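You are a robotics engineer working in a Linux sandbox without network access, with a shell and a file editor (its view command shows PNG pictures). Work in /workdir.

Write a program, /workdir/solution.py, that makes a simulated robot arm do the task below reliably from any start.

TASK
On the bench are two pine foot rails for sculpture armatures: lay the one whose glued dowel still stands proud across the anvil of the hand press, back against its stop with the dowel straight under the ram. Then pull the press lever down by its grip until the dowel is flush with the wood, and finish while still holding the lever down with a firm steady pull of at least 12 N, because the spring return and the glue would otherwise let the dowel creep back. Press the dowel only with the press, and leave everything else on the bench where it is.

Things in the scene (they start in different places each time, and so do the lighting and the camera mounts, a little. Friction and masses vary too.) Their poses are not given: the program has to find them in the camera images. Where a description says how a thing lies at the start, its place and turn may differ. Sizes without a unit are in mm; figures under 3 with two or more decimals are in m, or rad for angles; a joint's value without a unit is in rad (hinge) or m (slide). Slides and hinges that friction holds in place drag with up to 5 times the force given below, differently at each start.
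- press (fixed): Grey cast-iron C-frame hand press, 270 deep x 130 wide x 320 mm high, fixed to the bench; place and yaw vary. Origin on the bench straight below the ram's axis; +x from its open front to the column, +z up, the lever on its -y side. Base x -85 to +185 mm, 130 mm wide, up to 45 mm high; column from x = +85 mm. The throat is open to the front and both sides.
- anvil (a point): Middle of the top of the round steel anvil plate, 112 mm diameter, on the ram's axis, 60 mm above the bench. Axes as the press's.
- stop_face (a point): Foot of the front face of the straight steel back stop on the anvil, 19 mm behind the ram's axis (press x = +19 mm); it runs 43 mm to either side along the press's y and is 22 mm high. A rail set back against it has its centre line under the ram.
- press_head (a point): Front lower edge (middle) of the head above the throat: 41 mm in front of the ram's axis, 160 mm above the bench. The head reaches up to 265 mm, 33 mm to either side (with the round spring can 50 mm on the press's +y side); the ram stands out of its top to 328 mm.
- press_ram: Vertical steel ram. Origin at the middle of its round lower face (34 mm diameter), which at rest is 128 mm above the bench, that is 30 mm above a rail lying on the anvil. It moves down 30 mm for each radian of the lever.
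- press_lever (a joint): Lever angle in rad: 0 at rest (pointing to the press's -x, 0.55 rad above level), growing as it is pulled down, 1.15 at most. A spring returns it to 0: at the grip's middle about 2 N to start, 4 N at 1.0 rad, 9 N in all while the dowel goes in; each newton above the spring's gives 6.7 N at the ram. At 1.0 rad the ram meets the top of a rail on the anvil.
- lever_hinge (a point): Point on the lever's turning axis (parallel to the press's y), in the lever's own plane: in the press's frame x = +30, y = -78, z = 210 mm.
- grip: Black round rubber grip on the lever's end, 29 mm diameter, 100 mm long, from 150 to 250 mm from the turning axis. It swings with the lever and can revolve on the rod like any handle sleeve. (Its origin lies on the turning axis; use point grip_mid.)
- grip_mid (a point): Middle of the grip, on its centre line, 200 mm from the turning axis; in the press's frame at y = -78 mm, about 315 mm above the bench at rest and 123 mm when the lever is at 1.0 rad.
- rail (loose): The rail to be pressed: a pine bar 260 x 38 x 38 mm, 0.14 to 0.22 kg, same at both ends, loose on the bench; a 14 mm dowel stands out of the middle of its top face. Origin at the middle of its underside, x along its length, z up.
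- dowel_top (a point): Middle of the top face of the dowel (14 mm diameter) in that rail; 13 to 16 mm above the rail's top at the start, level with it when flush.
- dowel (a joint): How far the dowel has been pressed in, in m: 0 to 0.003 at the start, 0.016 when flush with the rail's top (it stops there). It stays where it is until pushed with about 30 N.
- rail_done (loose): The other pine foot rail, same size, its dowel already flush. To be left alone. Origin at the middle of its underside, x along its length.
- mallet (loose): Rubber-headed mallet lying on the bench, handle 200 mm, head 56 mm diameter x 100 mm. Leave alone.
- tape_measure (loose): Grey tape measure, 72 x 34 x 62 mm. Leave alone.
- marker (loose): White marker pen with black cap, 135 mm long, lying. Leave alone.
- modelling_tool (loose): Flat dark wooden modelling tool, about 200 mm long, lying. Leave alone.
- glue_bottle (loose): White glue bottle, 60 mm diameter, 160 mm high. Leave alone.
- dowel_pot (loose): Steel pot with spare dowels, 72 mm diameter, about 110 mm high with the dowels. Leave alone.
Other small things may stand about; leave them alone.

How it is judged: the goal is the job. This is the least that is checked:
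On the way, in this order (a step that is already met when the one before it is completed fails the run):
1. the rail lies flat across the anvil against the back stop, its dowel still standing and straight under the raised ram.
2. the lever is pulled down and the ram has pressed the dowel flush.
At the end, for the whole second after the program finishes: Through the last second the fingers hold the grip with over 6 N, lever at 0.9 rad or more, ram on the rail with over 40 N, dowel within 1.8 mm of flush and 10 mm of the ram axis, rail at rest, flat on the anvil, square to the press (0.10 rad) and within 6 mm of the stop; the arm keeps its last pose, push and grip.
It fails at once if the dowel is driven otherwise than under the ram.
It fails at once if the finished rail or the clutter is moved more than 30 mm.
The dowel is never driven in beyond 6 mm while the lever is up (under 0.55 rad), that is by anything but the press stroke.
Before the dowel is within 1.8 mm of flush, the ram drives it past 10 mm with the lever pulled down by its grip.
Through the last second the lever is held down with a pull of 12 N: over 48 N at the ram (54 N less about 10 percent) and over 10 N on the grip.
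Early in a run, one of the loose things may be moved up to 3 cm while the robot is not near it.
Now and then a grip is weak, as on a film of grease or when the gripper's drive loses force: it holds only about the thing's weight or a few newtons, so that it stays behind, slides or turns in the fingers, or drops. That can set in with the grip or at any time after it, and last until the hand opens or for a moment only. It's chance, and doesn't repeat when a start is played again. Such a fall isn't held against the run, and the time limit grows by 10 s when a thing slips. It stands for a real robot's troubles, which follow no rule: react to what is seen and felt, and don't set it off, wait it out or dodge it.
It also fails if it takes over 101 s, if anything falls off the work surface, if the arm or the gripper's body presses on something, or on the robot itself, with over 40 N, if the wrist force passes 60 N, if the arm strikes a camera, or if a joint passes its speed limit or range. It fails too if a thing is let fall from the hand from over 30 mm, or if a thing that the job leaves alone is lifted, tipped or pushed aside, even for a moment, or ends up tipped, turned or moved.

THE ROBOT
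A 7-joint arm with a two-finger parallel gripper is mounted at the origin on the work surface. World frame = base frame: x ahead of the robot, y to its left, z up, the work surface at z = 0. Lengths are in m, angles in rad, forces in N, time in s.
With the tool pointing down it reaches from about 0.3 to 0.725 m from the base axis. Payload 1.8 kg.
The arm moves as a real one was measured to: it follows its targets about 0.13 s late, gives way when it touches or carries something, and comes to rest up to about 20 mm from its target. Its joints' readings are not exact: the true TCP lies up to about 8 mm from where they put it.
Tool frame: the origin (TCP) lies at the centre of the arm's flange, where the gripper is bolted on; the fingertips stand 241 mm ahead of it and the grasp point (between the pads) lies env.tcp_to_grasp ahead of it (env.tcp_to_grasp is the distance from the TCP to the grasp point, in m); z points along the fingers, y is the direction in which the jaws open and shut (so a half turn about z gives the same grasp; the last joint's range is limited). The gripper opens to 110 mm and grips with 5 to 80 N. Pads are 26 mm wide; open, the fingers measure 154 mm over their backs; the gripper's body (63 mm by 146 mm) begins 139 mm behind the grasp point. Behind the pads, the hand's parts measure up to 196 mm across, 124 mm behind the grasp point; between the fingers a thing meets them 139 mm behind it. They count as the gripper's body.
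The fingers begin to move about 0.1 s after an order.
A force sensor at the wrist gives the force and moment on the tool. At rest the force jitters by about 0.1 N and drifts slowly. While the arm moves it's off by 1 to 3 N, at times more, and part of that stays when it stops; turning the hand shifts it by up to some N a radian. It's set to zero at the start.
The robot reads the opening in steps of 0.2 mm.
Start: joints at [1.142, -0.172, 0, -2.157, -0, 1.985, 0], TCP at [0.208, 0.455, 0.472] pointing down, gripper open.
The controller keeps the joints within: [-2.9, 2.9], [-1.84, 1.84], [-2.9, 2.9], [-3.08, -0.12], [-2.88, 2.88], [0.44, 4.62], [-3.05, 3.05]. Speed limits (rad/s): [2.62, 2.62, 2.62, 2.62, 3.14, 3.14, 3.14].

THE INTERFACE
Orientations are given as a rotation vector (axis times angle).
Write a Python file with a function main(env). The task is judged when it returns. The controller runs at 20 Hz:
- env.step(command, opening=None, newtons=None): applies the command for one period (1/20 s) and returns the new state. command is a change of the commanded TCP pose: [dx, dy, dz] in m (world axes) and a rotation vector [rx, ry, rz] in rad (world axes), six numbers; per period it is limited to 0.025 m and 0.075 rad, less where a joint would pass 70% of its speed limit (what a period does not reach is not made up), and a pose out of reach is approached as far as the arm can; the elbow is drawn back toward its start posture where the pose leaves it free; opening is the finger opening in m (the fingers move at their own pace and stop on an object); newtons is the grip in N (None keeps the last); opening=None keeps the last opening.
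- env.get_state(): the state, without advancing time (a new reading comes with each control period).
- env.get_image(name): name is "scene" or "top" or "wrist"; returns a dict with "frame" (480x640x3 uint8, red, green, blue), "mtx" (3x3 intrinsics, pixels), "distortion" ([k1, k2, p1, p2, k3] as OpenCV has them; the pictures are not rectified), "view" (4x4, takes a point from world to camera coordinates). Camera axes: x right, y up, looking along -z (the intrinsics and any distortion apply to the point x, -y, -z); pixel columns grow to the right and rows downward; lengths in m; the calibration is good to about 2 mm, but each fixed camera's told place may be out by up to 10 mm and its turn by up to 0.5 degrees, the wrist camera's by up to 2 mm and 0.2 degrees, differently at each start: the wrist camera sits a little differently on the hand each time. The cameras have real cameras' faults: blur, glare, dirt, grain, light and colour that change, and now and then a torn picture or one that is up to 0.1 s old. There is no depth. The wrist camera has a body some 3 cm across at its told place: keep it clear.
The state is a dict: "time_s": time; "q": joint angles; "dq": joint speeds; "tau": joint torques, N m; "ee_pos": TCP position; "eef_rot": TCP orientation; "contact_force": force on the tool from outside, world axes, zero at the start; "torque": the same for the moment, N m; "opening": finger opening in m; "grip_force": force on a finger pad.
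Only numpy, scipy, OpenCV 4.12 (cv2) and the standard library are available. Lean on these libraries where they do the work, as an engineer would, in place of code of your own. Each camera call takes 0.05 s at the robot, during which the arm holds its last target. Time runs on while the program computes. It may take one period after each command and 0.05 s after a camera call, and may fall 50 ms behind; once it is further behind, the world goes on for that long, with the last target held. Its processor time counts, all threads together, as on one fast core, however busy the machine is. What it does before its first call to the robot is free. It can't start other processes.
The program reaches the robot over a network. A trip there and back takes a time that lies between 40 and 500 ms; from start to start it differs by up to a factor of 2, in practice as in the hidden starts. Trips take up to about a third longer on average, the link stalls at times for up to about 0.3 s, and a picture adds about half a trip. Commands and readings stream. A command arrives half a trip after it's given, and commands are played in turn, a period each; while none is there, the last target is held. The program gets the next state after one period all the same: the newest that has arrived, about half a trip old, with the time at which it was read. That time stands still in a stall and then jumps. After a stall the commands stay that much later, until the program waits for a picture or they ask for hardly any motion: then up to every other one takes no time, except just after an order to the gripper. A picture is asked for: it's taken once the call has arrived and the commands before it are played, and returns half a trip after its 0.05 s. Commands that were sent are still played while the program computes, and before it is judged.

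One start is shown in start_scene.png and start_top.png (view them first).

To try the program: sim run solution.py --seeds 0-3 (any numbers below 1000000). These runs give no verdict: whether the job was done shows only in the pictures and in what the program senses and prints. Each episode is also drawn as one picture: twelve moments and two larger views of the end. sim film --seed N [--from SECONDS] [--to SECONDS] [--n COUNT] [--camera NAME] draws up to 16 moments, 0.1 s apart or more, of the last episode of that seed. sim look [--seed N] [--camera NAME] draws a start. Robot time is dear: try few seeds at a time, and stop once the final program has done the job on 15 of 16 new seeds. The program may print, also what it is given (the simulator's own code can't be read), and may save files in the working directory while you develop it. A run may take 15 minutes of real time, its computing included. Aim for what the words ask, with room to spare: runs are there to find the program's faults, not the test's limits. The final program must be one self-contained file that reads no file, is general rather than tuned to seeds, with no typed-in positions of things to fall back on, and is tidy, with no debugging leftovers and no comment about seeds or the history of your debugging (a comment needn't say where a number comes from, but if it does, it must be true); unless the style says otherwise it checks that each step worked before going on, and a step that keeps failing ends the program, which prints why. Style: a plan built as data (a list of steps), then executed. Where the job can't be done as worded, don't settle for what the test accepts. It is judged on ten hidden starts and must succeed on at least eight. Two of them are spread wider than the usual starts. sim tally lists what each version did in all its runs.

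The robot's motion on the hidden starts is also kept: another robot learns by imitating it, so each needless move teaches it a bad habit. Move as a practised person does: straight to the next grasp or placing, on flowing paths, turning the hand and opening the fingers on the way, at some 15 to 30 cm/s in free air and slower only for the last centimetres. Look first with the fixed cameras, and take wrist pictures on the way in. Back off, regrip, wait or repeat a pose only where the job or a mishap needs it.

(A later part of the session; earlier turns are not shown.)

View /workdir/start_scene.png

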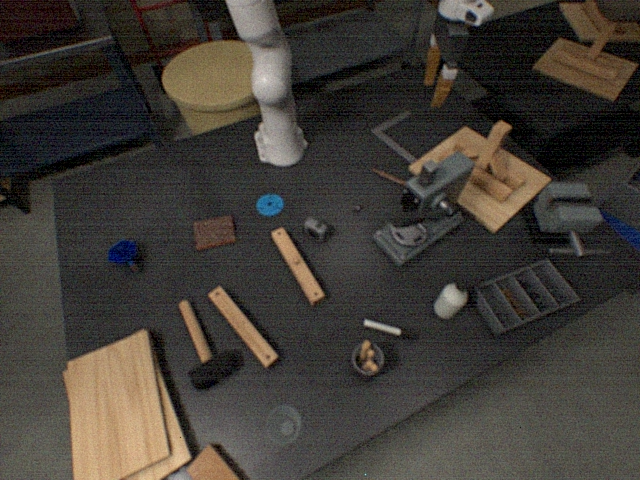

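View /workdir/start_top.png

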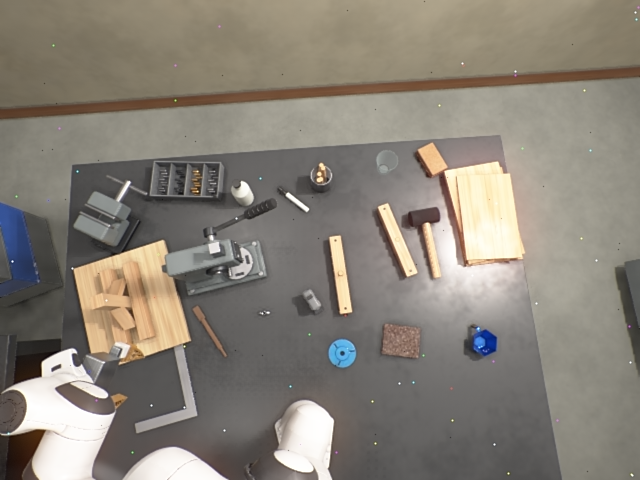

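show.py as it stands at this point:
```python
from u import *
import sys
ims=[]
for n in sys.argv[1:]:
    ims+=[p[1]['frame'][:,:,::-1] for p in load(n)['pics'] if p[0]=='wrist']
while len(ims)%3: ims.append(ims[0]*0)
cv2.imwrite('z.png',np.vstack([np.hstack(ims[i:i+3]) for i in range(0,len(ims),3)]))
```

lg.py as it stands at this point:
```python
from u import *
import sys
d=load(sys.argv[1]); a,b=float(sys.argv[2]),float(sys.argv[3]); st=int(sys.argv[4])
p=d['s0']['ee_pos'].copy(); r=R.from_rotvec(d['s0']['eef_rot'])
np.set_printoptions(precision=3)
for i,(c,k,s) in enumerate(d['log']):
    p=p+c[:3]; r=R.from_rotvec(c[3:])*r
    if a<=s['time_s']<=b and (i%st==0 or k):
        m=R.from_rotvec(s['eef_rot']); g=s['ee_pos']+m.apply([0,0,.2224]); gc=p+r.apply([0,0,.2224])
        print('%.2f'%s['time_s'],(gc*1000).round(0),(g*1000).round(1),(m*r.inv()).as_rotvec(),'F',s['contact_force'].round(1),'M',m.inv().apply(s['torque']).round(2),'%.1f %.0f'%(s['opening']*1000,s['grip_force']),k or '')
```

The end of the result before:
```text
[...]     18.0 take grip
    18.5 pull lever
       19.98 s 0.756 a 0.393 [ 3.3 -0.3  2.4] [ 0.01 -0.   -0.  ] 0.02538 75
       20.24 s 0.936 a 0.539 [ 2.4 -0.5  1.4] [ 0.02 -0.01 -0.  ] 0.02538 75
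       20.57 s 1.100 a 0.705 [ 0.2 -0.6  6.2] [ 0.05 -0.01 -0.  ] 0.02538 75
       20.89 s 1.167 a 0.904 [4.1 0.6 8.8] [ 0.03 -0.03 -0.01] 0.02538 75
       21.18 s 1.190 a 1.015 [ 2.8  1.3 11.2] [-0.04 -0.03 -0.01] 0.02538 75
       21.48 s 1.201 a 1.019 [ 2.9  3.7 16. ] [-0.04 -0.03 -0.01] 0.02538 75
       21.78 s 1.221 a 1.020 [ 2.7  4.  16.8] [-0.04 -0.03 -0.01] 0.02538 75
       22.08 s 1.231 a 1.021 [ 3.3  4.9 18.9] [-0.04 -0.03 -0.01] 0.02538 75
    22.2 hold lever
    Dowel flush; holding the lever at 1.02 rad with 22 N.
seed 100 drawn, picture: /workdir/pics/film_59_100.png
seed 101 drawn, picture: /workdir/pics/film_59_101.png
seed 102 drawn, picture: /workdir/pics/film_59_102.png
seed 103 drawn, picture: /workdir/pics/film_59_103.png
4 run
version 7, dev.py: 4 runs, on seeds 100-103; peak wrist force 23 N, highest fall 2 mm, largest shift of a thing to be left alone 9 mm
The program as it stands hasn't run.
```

```bash
cd /workdir; python3 show.py d101 d103; python3 lg.py d101 7.8 15 2; for s in 100 101 102 103; do sim film --seed $s --n 4 --camera top; done
```

View /workdir/z.png

View /workdir/pics/film_59_101.png

```text
7.83 [ 373. -303.   33.] [ 371.  -296.4   33.5] [0.004 0.007 0.002] F [2.  0.1 0.4] M [ 0.02 -0.48 -0.02] 58.1 0 
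7.96 [ 373. -303.   33.] [ 370.5 -297.7   33.6] [0.004 0.006 0.   ] F [ 1.5 -0.4 -0. ] M [-0.08 -0.47 -0.04] 35.5 75 
8.00 [ 373. -302.   37.] [ 370.4 -297.8   33.5] [0.003 0.006 0.   ] F [1.6 0.3 1.2] M [ 0.2  -0.4  -0.05] 35.5 75 
8.14 [ 373. -301.   48.] [ 370.5 -297.8   33.5] [ 0.002  0.006 -0.   ] F [1.4 0.4 1. ] M [ 0.21 -0.52 -0.04] 34.6 70 
8.24 [ 373. -300.   66.] [ 370.6 -297.8   33.5] [ 0.001  0.006 -0.   ] F [1.3 0.2 1.4] M [ 0.11 -0.58 -0.06] 35.0 61 
8.36 [ 373. -300.   88.] [ 370.8 -297.9   33.6] [ 0.     0.006 -0.   ] F [ 1.9  0.  -0.7] M [ 0.07 -0.63 -0.04] 35.0 61 
8.46 [ 373. -299.  104.] [ 370.7 -299.2   34.2] [-0.006  0.01   0.006] F [ 1.8  0.1 -2.1] M [ 0.13 -0.52 -0.05] 35.0 61 
8.54 [ 373. -298.  113.] [ 370.6 -300.8   37.7] [-0.013  0.023  0.013] F [ 1.7 -0.4 -2.6] M [ 0.07 -0.62 -0.03] 35.0 61 
8.61 [ 375. -289.  117.] [ 371.2 -301.2   44.1] [-0.016  0.036  0.015] F [ 1.1  0.2 -2.3] M [ 0.1  -0.63 -0.02] 35.0 61 
8.75 [ 377. -272.  120.] [ 374.9 -300.8   68.6] [-0.011  0.04   0.015] F [ 2.  -0.5 -1.5] M [ 0.05 -0.8  -0.03] 34.4 75 
8.84 [ 380. -251.  122.] [ 376.7 -300.1   86.2] [-0.005  0.03   0.011] F [ 2.6 -1.  -0.6] M [-0.02 -0.73 -0.02] 34.4 75 
8.84 [ 385. -230.  124.] [ 376.7 -300.1   86.2] [-0.003  0.028  0.006] F [ 2.6 -1.  -0.6] M [-0.02 -0.73 -0.02] 34.4 75 
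8.84 [ 389. -209.  124.] [ 376.7 -300.1   86.2] [-0.002  0.025  0.002] F [ 2.6 -1.  -0.6] M [-0.02 -0.73 -0.02] 34.4 75 
9.15 [ 393. -188.  125.] [ 384.8 -275.5  113.5] [ 0.009 -0.001 -0.006] F [ 2.8  1.4 -1.6] M [ 0.14 -0.77 -0.01] 34.4 75 
9.26 [ 397. -166.  125.] [ 385.8 -262.3  112.8] [ 0.015 -0.    -0.004] F [ 1.8 -0.3 -1.9] M [ 0.08 -0.85 -0.03] 34.4 75 
9.36 [ 400. -145.  126.] [ 385.7 -252.3  111.3] [ 0.02   0.004 -0.007] F [ 1.  -0.5 -3.4] M [-0.22 -0.94  0.01] 34.4 75 
9.46 [ 404. -124.  126.] [ 388.2 -237.   110.6] [ 0.023  0.011 -0.009] F [ 0.9 -1.8 -1.4] M [-0.17 -0.9   0.01] 34.4 75 
9.54 [ 408. -102.  127.] [ 391.7 -220.4  110.8] [ 0.025  0.015 -0.009] F [ 0.9 -0.6 -2. ] M [-0.1  -0.82 -0.03] 34.4 75 
9.65 [412. -81. 127.] [ 396.5 -196.7  111.8] [ 0.026  0.02  -0.008] F [ 0.7 -0.9 -1.6] M [-0.04 -0.79 -0.04] 34.4 75 
9.74 [416. -59. 127.] [ 400.  -176.1  112.8] [ 0.026  0.024 -0.007] F [ 3.   0.9 -1.5] M [-0.03 -0.77 -0.01] 34.4 75 
9.86 [420. -38. 127.] [ 403.8 -150.2  114.2] [ 0.024  0.027 -0.005] F [0.9 0.  0.6] M [ 0.01 -0.77 -0.01] 34.4 75 
9.93 [424. -17. 127.] [ 405.9 -133.9  115. ] [ 0.022  0.03  -0.004] F [ 2.6 -0.2 -1. ] M [-0.02 -0.76 -0.02] 34.4 75 
10.06 [427.   2. 126.] [ 409.3 -107.2  116.1] [ 0.017  0.033 -0.001] F [ 1.   0.  -1.7] M [ 0.01 -0.76  0.  ] 34.4 75 
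10.15 [431.  18. 126.] [411.8 -87.8 116.6] [0.013 0.036 0.001] F [ 1.9  0.3 -2. ] M [ 0.01 -0.75 -0.02] 34.4 75 
10.26 [433.  30. 126.] [414.9 -65.1 116.9] [0.008 0.039 0.004] F [ 2.7 -0.  -2.5] M [ 0.03 -0.76 -0.01] 34.4 75 
10.35 [435.  39. 126.] [418. -46. 117.] [0.003 0.04  0.007] F [ 1.9  0.2 -1.2] M [ 0.07 -0.75 -0.  ] 34.4 75 
10.46 [436.  44. 126.] [421.2 -23.6 117. ] [-0.003  0.04   0.011] F [ 1.6 -0.5 -0.9] M [ 0.1  -0.7  -0.02] 34.4 75 
10.55 [437.  46. 126.] [422.9  -5.8 116.9] [-0.009  0.039  0.015] F [ 1.5  0.4 -2.2] M [ 0.17 -0.73 -0.03] 34.4 75 
10.66 [438.  46. 127.] [424.1  11.9 116.8] [-0.015  0.038  0.02 ] F [ 1.4  0.1 -3.1] M [ 0.22 -0.77 -0.01] 34.4 75 
11.93 [440.  44. 127.] [429.2  41.4 120.6] [-0.013  0.021  0.015] F [ 1.4 -0.  -1.8] M [ 0.08 -0.82 -0.02] 34.4 75 {'newtons': 10}
12.02 [441.  37. 127.] [429.2  41.4 120.6] [-0.013  0.021  0.015] F [ 1.3 -0.  -1.9] M [ 0.07 -0.82 -0.01] 34.4 75 
12.12 [441.  27. 127.] [429.4  41.4 120.7] [-0.013  0.02   0.015] F [ 1.5  0.2 -1.8] M [ 0.12 -0.83 -0.01] 37.4 10 
12.20 [442.  18. 127.] [429.6  41.  120.8] [-0.012  0.02   0.013] F [ 1.1  0.5 -1.8] M [ 0.16 -0.83 -0.03] 37.4 10 
12.32 [442.  16. 126.] [430.2  37.3 121.4] [-0.006  0.019  0.002] F [ 2.1  0.5 -1.9] M [ 0.16 -0.86 -0.02] 37.4 10 
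12.42 [442.  16. 119.] [431.   31.4 122.1] [-0.     0.018 -0.007] F [ 1.4  1.  -2.4] M [ 0.07 -0.84 -0.03] 37.4 10 
12.53 [442.  16. 109.] [431.8  22.7 122.6] [ 0.005  0.017 -0.013] F [ 1.5 -0.6 -1.9] M [-0.05 -0.84 -0.01] 37.4 10 
12.59 [442.  16.  99.] [432.2  18.2 122.6] [ 0.006  0.017 -0.015] F [ 1.9 -1.1 -1.6] M [-0.11 -0.82 -0.01] 37.4 10 
12.72 [442.  16.  89.] [434.2  14.3 120.1] [ 0.007  0.014 -0.018] F [ 1.7 -0.4 -0.4] M [-0.09 -0.79 -0.01] 37.4 10 
12.82 [442.  16.  80.] [435.9  14.6 114.1] [ 0.006  0.011 -0.016] F [ 2.2  0.2 -1.1] M [ 0.   -0.77 -0.01] 37.4 10 
12.93 [442.  16.  70.] [436.2  15.6 103.8] [ 0.006  0.011 -0.012] F [ 1.8 -0.5 -1.8] M [ 0.04 -0.83  0.01] 37.4 10 
13.02 [442.  16.  60.] [436.   16.   94.7] [ 0.006  0.013 -0.01 ] F [ 1.9  0.4 -0.9] M [ 0.03 -0.75 -0.03] 37.4 10 
13.12 [442.  16.  56.] [441.   16.4  87.5] [ 0.005 -0.002 -0.008] F [2.1 0.5 6. ] M [0.2  0.03 0.03] 37.4 10 
13.22 [442.  16.  56.] [445.5  16.7  83.7] [ 0.004 -0.014 -0.005] F [2.6 0.3 1.1] M [ 0.12 -0.39 -0.  ] 37.4 10 
13.28 [442.  16.  56.] [444.5  16.5  79. ] [ 0.004 -0.011 -0.004] F [1.2 0.1 0.7] M [ 0.16 -0.34 -0.02] 37.4 10 
13.42 [442.  16.  56.] [441.6  15.9  64.2] [ 0.004 -0.002 -0.003] F [ 1.6 -0.4  0.8] M [ 0.14 -0.39 -0.  ] 37.4 10 {'opening': 0.058}
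13.51 [442.  16.  56.] [440.3  15.7  57.7] [ 0.005  0.005 -0.002] F [ 1.2 -1.   0.1] M [ 0.14 -0.3  -0.01] 37.4 10 
13.62 [442.  16.  56.] [439.6  15.6  54.7] [ 0.005  0.007 -0.002] F [ 1.7  0.2 -0.1] M [ 0.13 -0.29 -0.01] 37.4 10 
13.68 [442.  16.  56.] [439.6  15.6  54.5] [ 0.005  0.008 -0.001] F [2.2 0.3 0.1] M [ 0.08 -0.35 -0.02] 38.0 3 
13.82 [440.  16.  58.] [439.7  15.4  54.6] [ 0.007  0.002 -0.004] F [ 1.6 -0.   0.7] M [ 0.03 -0.48 -0.02] 56.4 0 
13.93 [437.  17.  67.] [439.7  15.2  54.6] [ 0.011 -0.005 -0.01 ] F [ 1.3 -0.1  0.3] M [ 0.04 -0.54 -0.02] 57.9 0 
14.03 [433.  18.  81.] [439.7  15.1  54.6] [ 0.013 -0.01  -0.013] F [ 1.6 -0.2 -0. ] M [ 0.03 -0.53 -0.01] 57.9 0 
14.13 [429.  18.  99.] [439.7  15.2  54.6] [ 0.013 -0.014 -0.011] F [ 1.7 -0.4  0.3] M [ 0.02 -0.5  -0.01] 57.9 0 
14.23 [425.  18. 114.] [438.3  16.2  55. ] [ 0.012 -0.011 -0.005] F [ 1.1  0.2 -0.6] M [ 0.04 -0.53  0.01] 58.1 0 
14.33 [423.  18. 125.] [435.8  17.6  60. ] [0.012 0.003 0.001] F [ 1.4 -1.3 -1.3] M [ 0.05 -0.54 -0.01] 58.1 0 
14.43 [422.  18. 132.] [433.9  18.8  71.1] [0.012 0.017 0.006] F [ 2.5  0.3 -0.6] M [ 0.05 -0.49 -0.01] 58.1 0 
14.52 [420.  17. 137.] [432.6  19.5  87. ] [0.012 0.025 0.01 ] F [ 2.1  0.7 -0.2] M [ 0.05 -0.44 -0.03] 58.1 0 
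14.60 [419.  16. 140.] [431.4  19.7 102.3] [0.011 0.025 0.013] F [ 1.4 -0.1  1.7] M [ 0.04 -0.43 -0.01] 58.1 0 
14.71 [417.  16. 141.] [429.7  19.4 119.1] [0.009 0.016 0.016] F [-0.2 -0.1  1.6] M [ 0.04 -0.48 -0.04] 58.1 0 
14.74 [416.  15. 142.] [429.4  19.2 123.3] [0.009 0.012 0.017] F [ 0.1 -0.3  0.6] M [ 0.04 -0.48 -0.03] 58.1 0 {'opening': 0.058}
14.83 [415.  15. 145.] [428.8  18.6 131.9] [0.008 0.005 0.017] F [0.9 0.2 1.4] M [ 0.04 -0.46 -0.01] 58.1 0 
14.93 [409.  15. 154.] [427.9  17.9 136.6] [ 0.007 -0.004  0.016] F [2.  0.5 1.1] M [ 0.05 -0.49 -0.  ] 58.1 0 
15.00 [403.  15. 167.] [426.8  17.3 137.7] [ 0.006 -0.007  0.015] F [ 2.   0.4 -0. ] M [ 0.03 -0.5   0.  ] 58.1 0 
picture: /workdir/pics/part_0_100.png
picture: /workdir/pics/part_1_101.png
picture: /workdir/pics/part_2_102.png
picture: /workdir/pics/part_3_103.png
```

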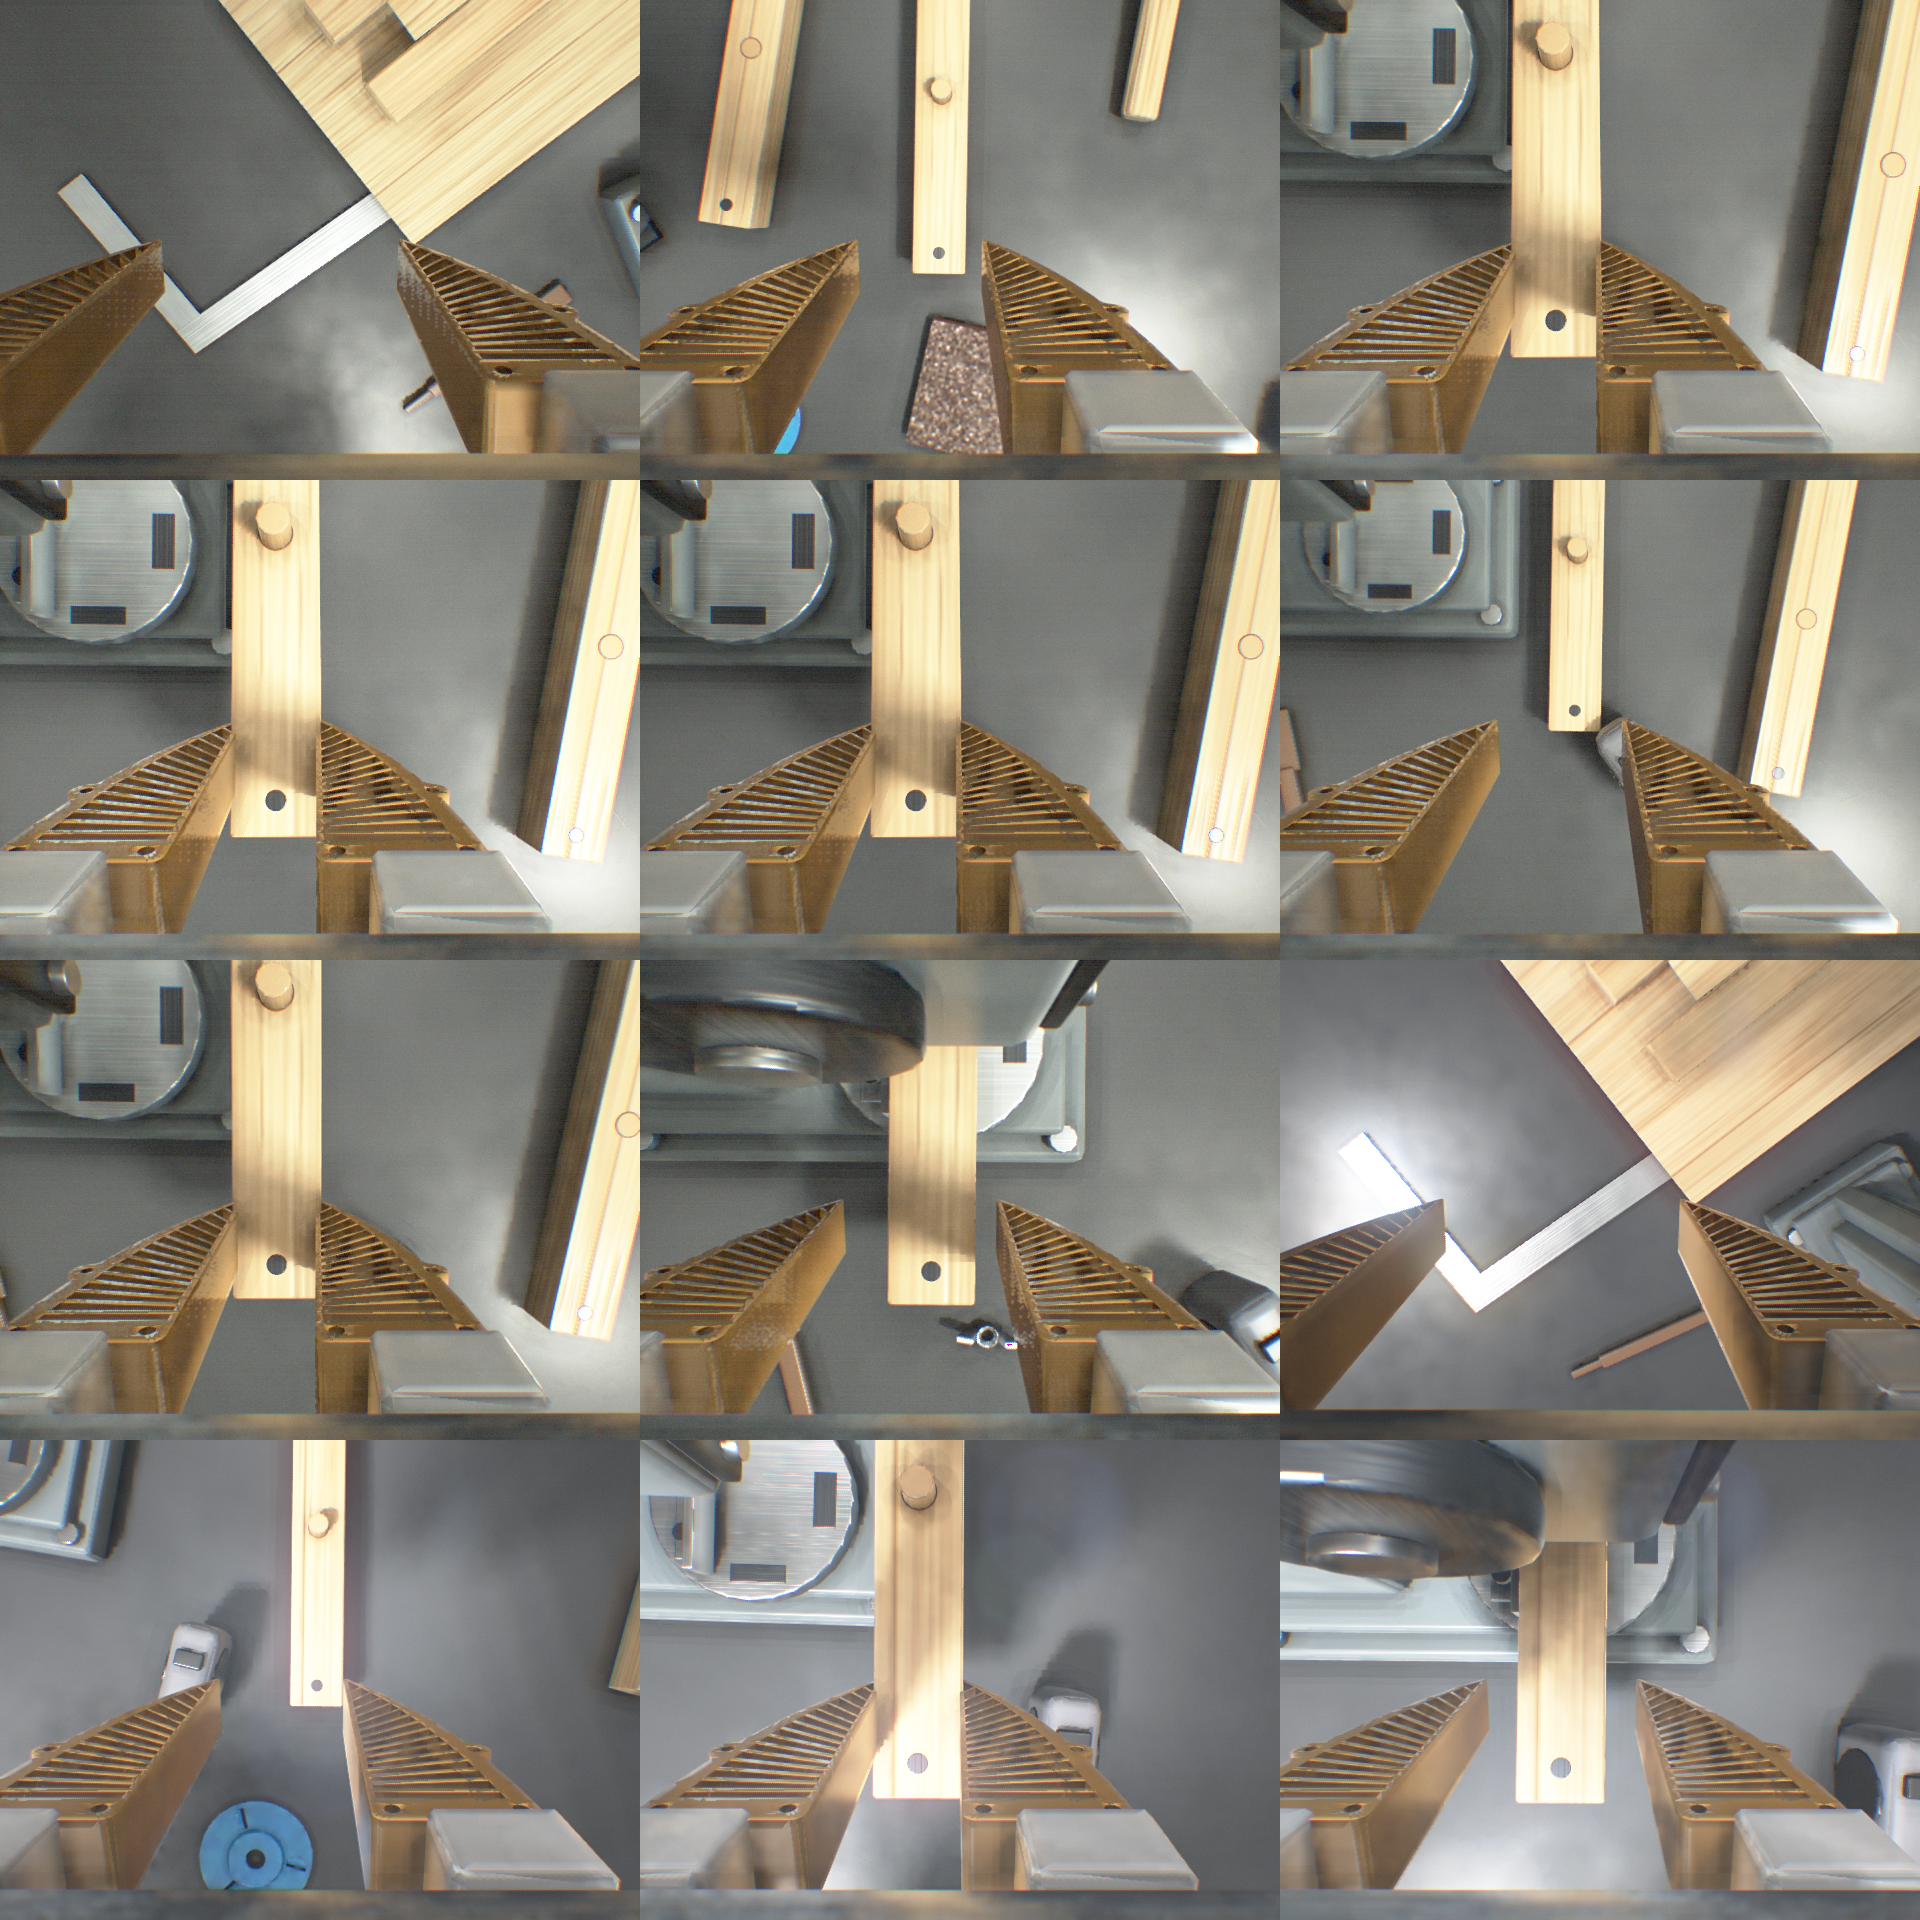

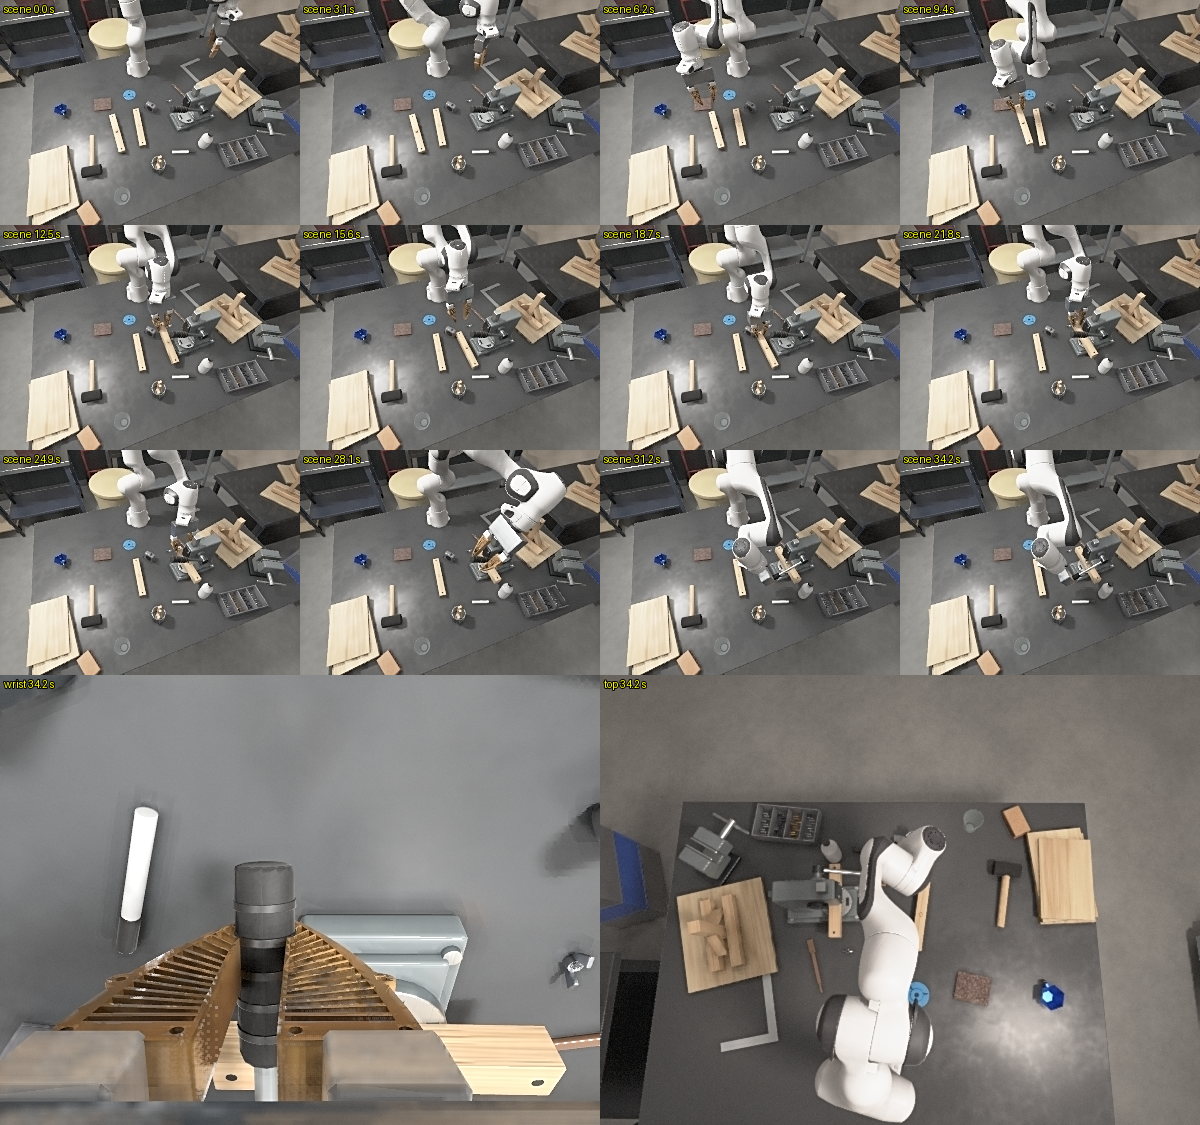

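```bash
cd /workdir; cat > dif.py <<'E'
import subprocess,sys,cv2,numpy as np,re
out=[]
for s in sys.argv[1:]:
    ims=[]
    for t in (4.0,200):
        pass
    r=subprocess.run(f'sim film --seed {s} --n 4 --camera top',shell=True,capture_output=True,text=True).stdout
    im=cv2.imread(r.split()[-1]); print(im.shape); out.append(im)
cv2.imwrite('z.png',np.vstack(out))
E
python3 dif.py 100 101 102 103
```

View /workdir/z.png

```text
(900, 1200, 3)
(900, 1200, 3)
(900, 1200, 3)
(900, 1200, 3)
```

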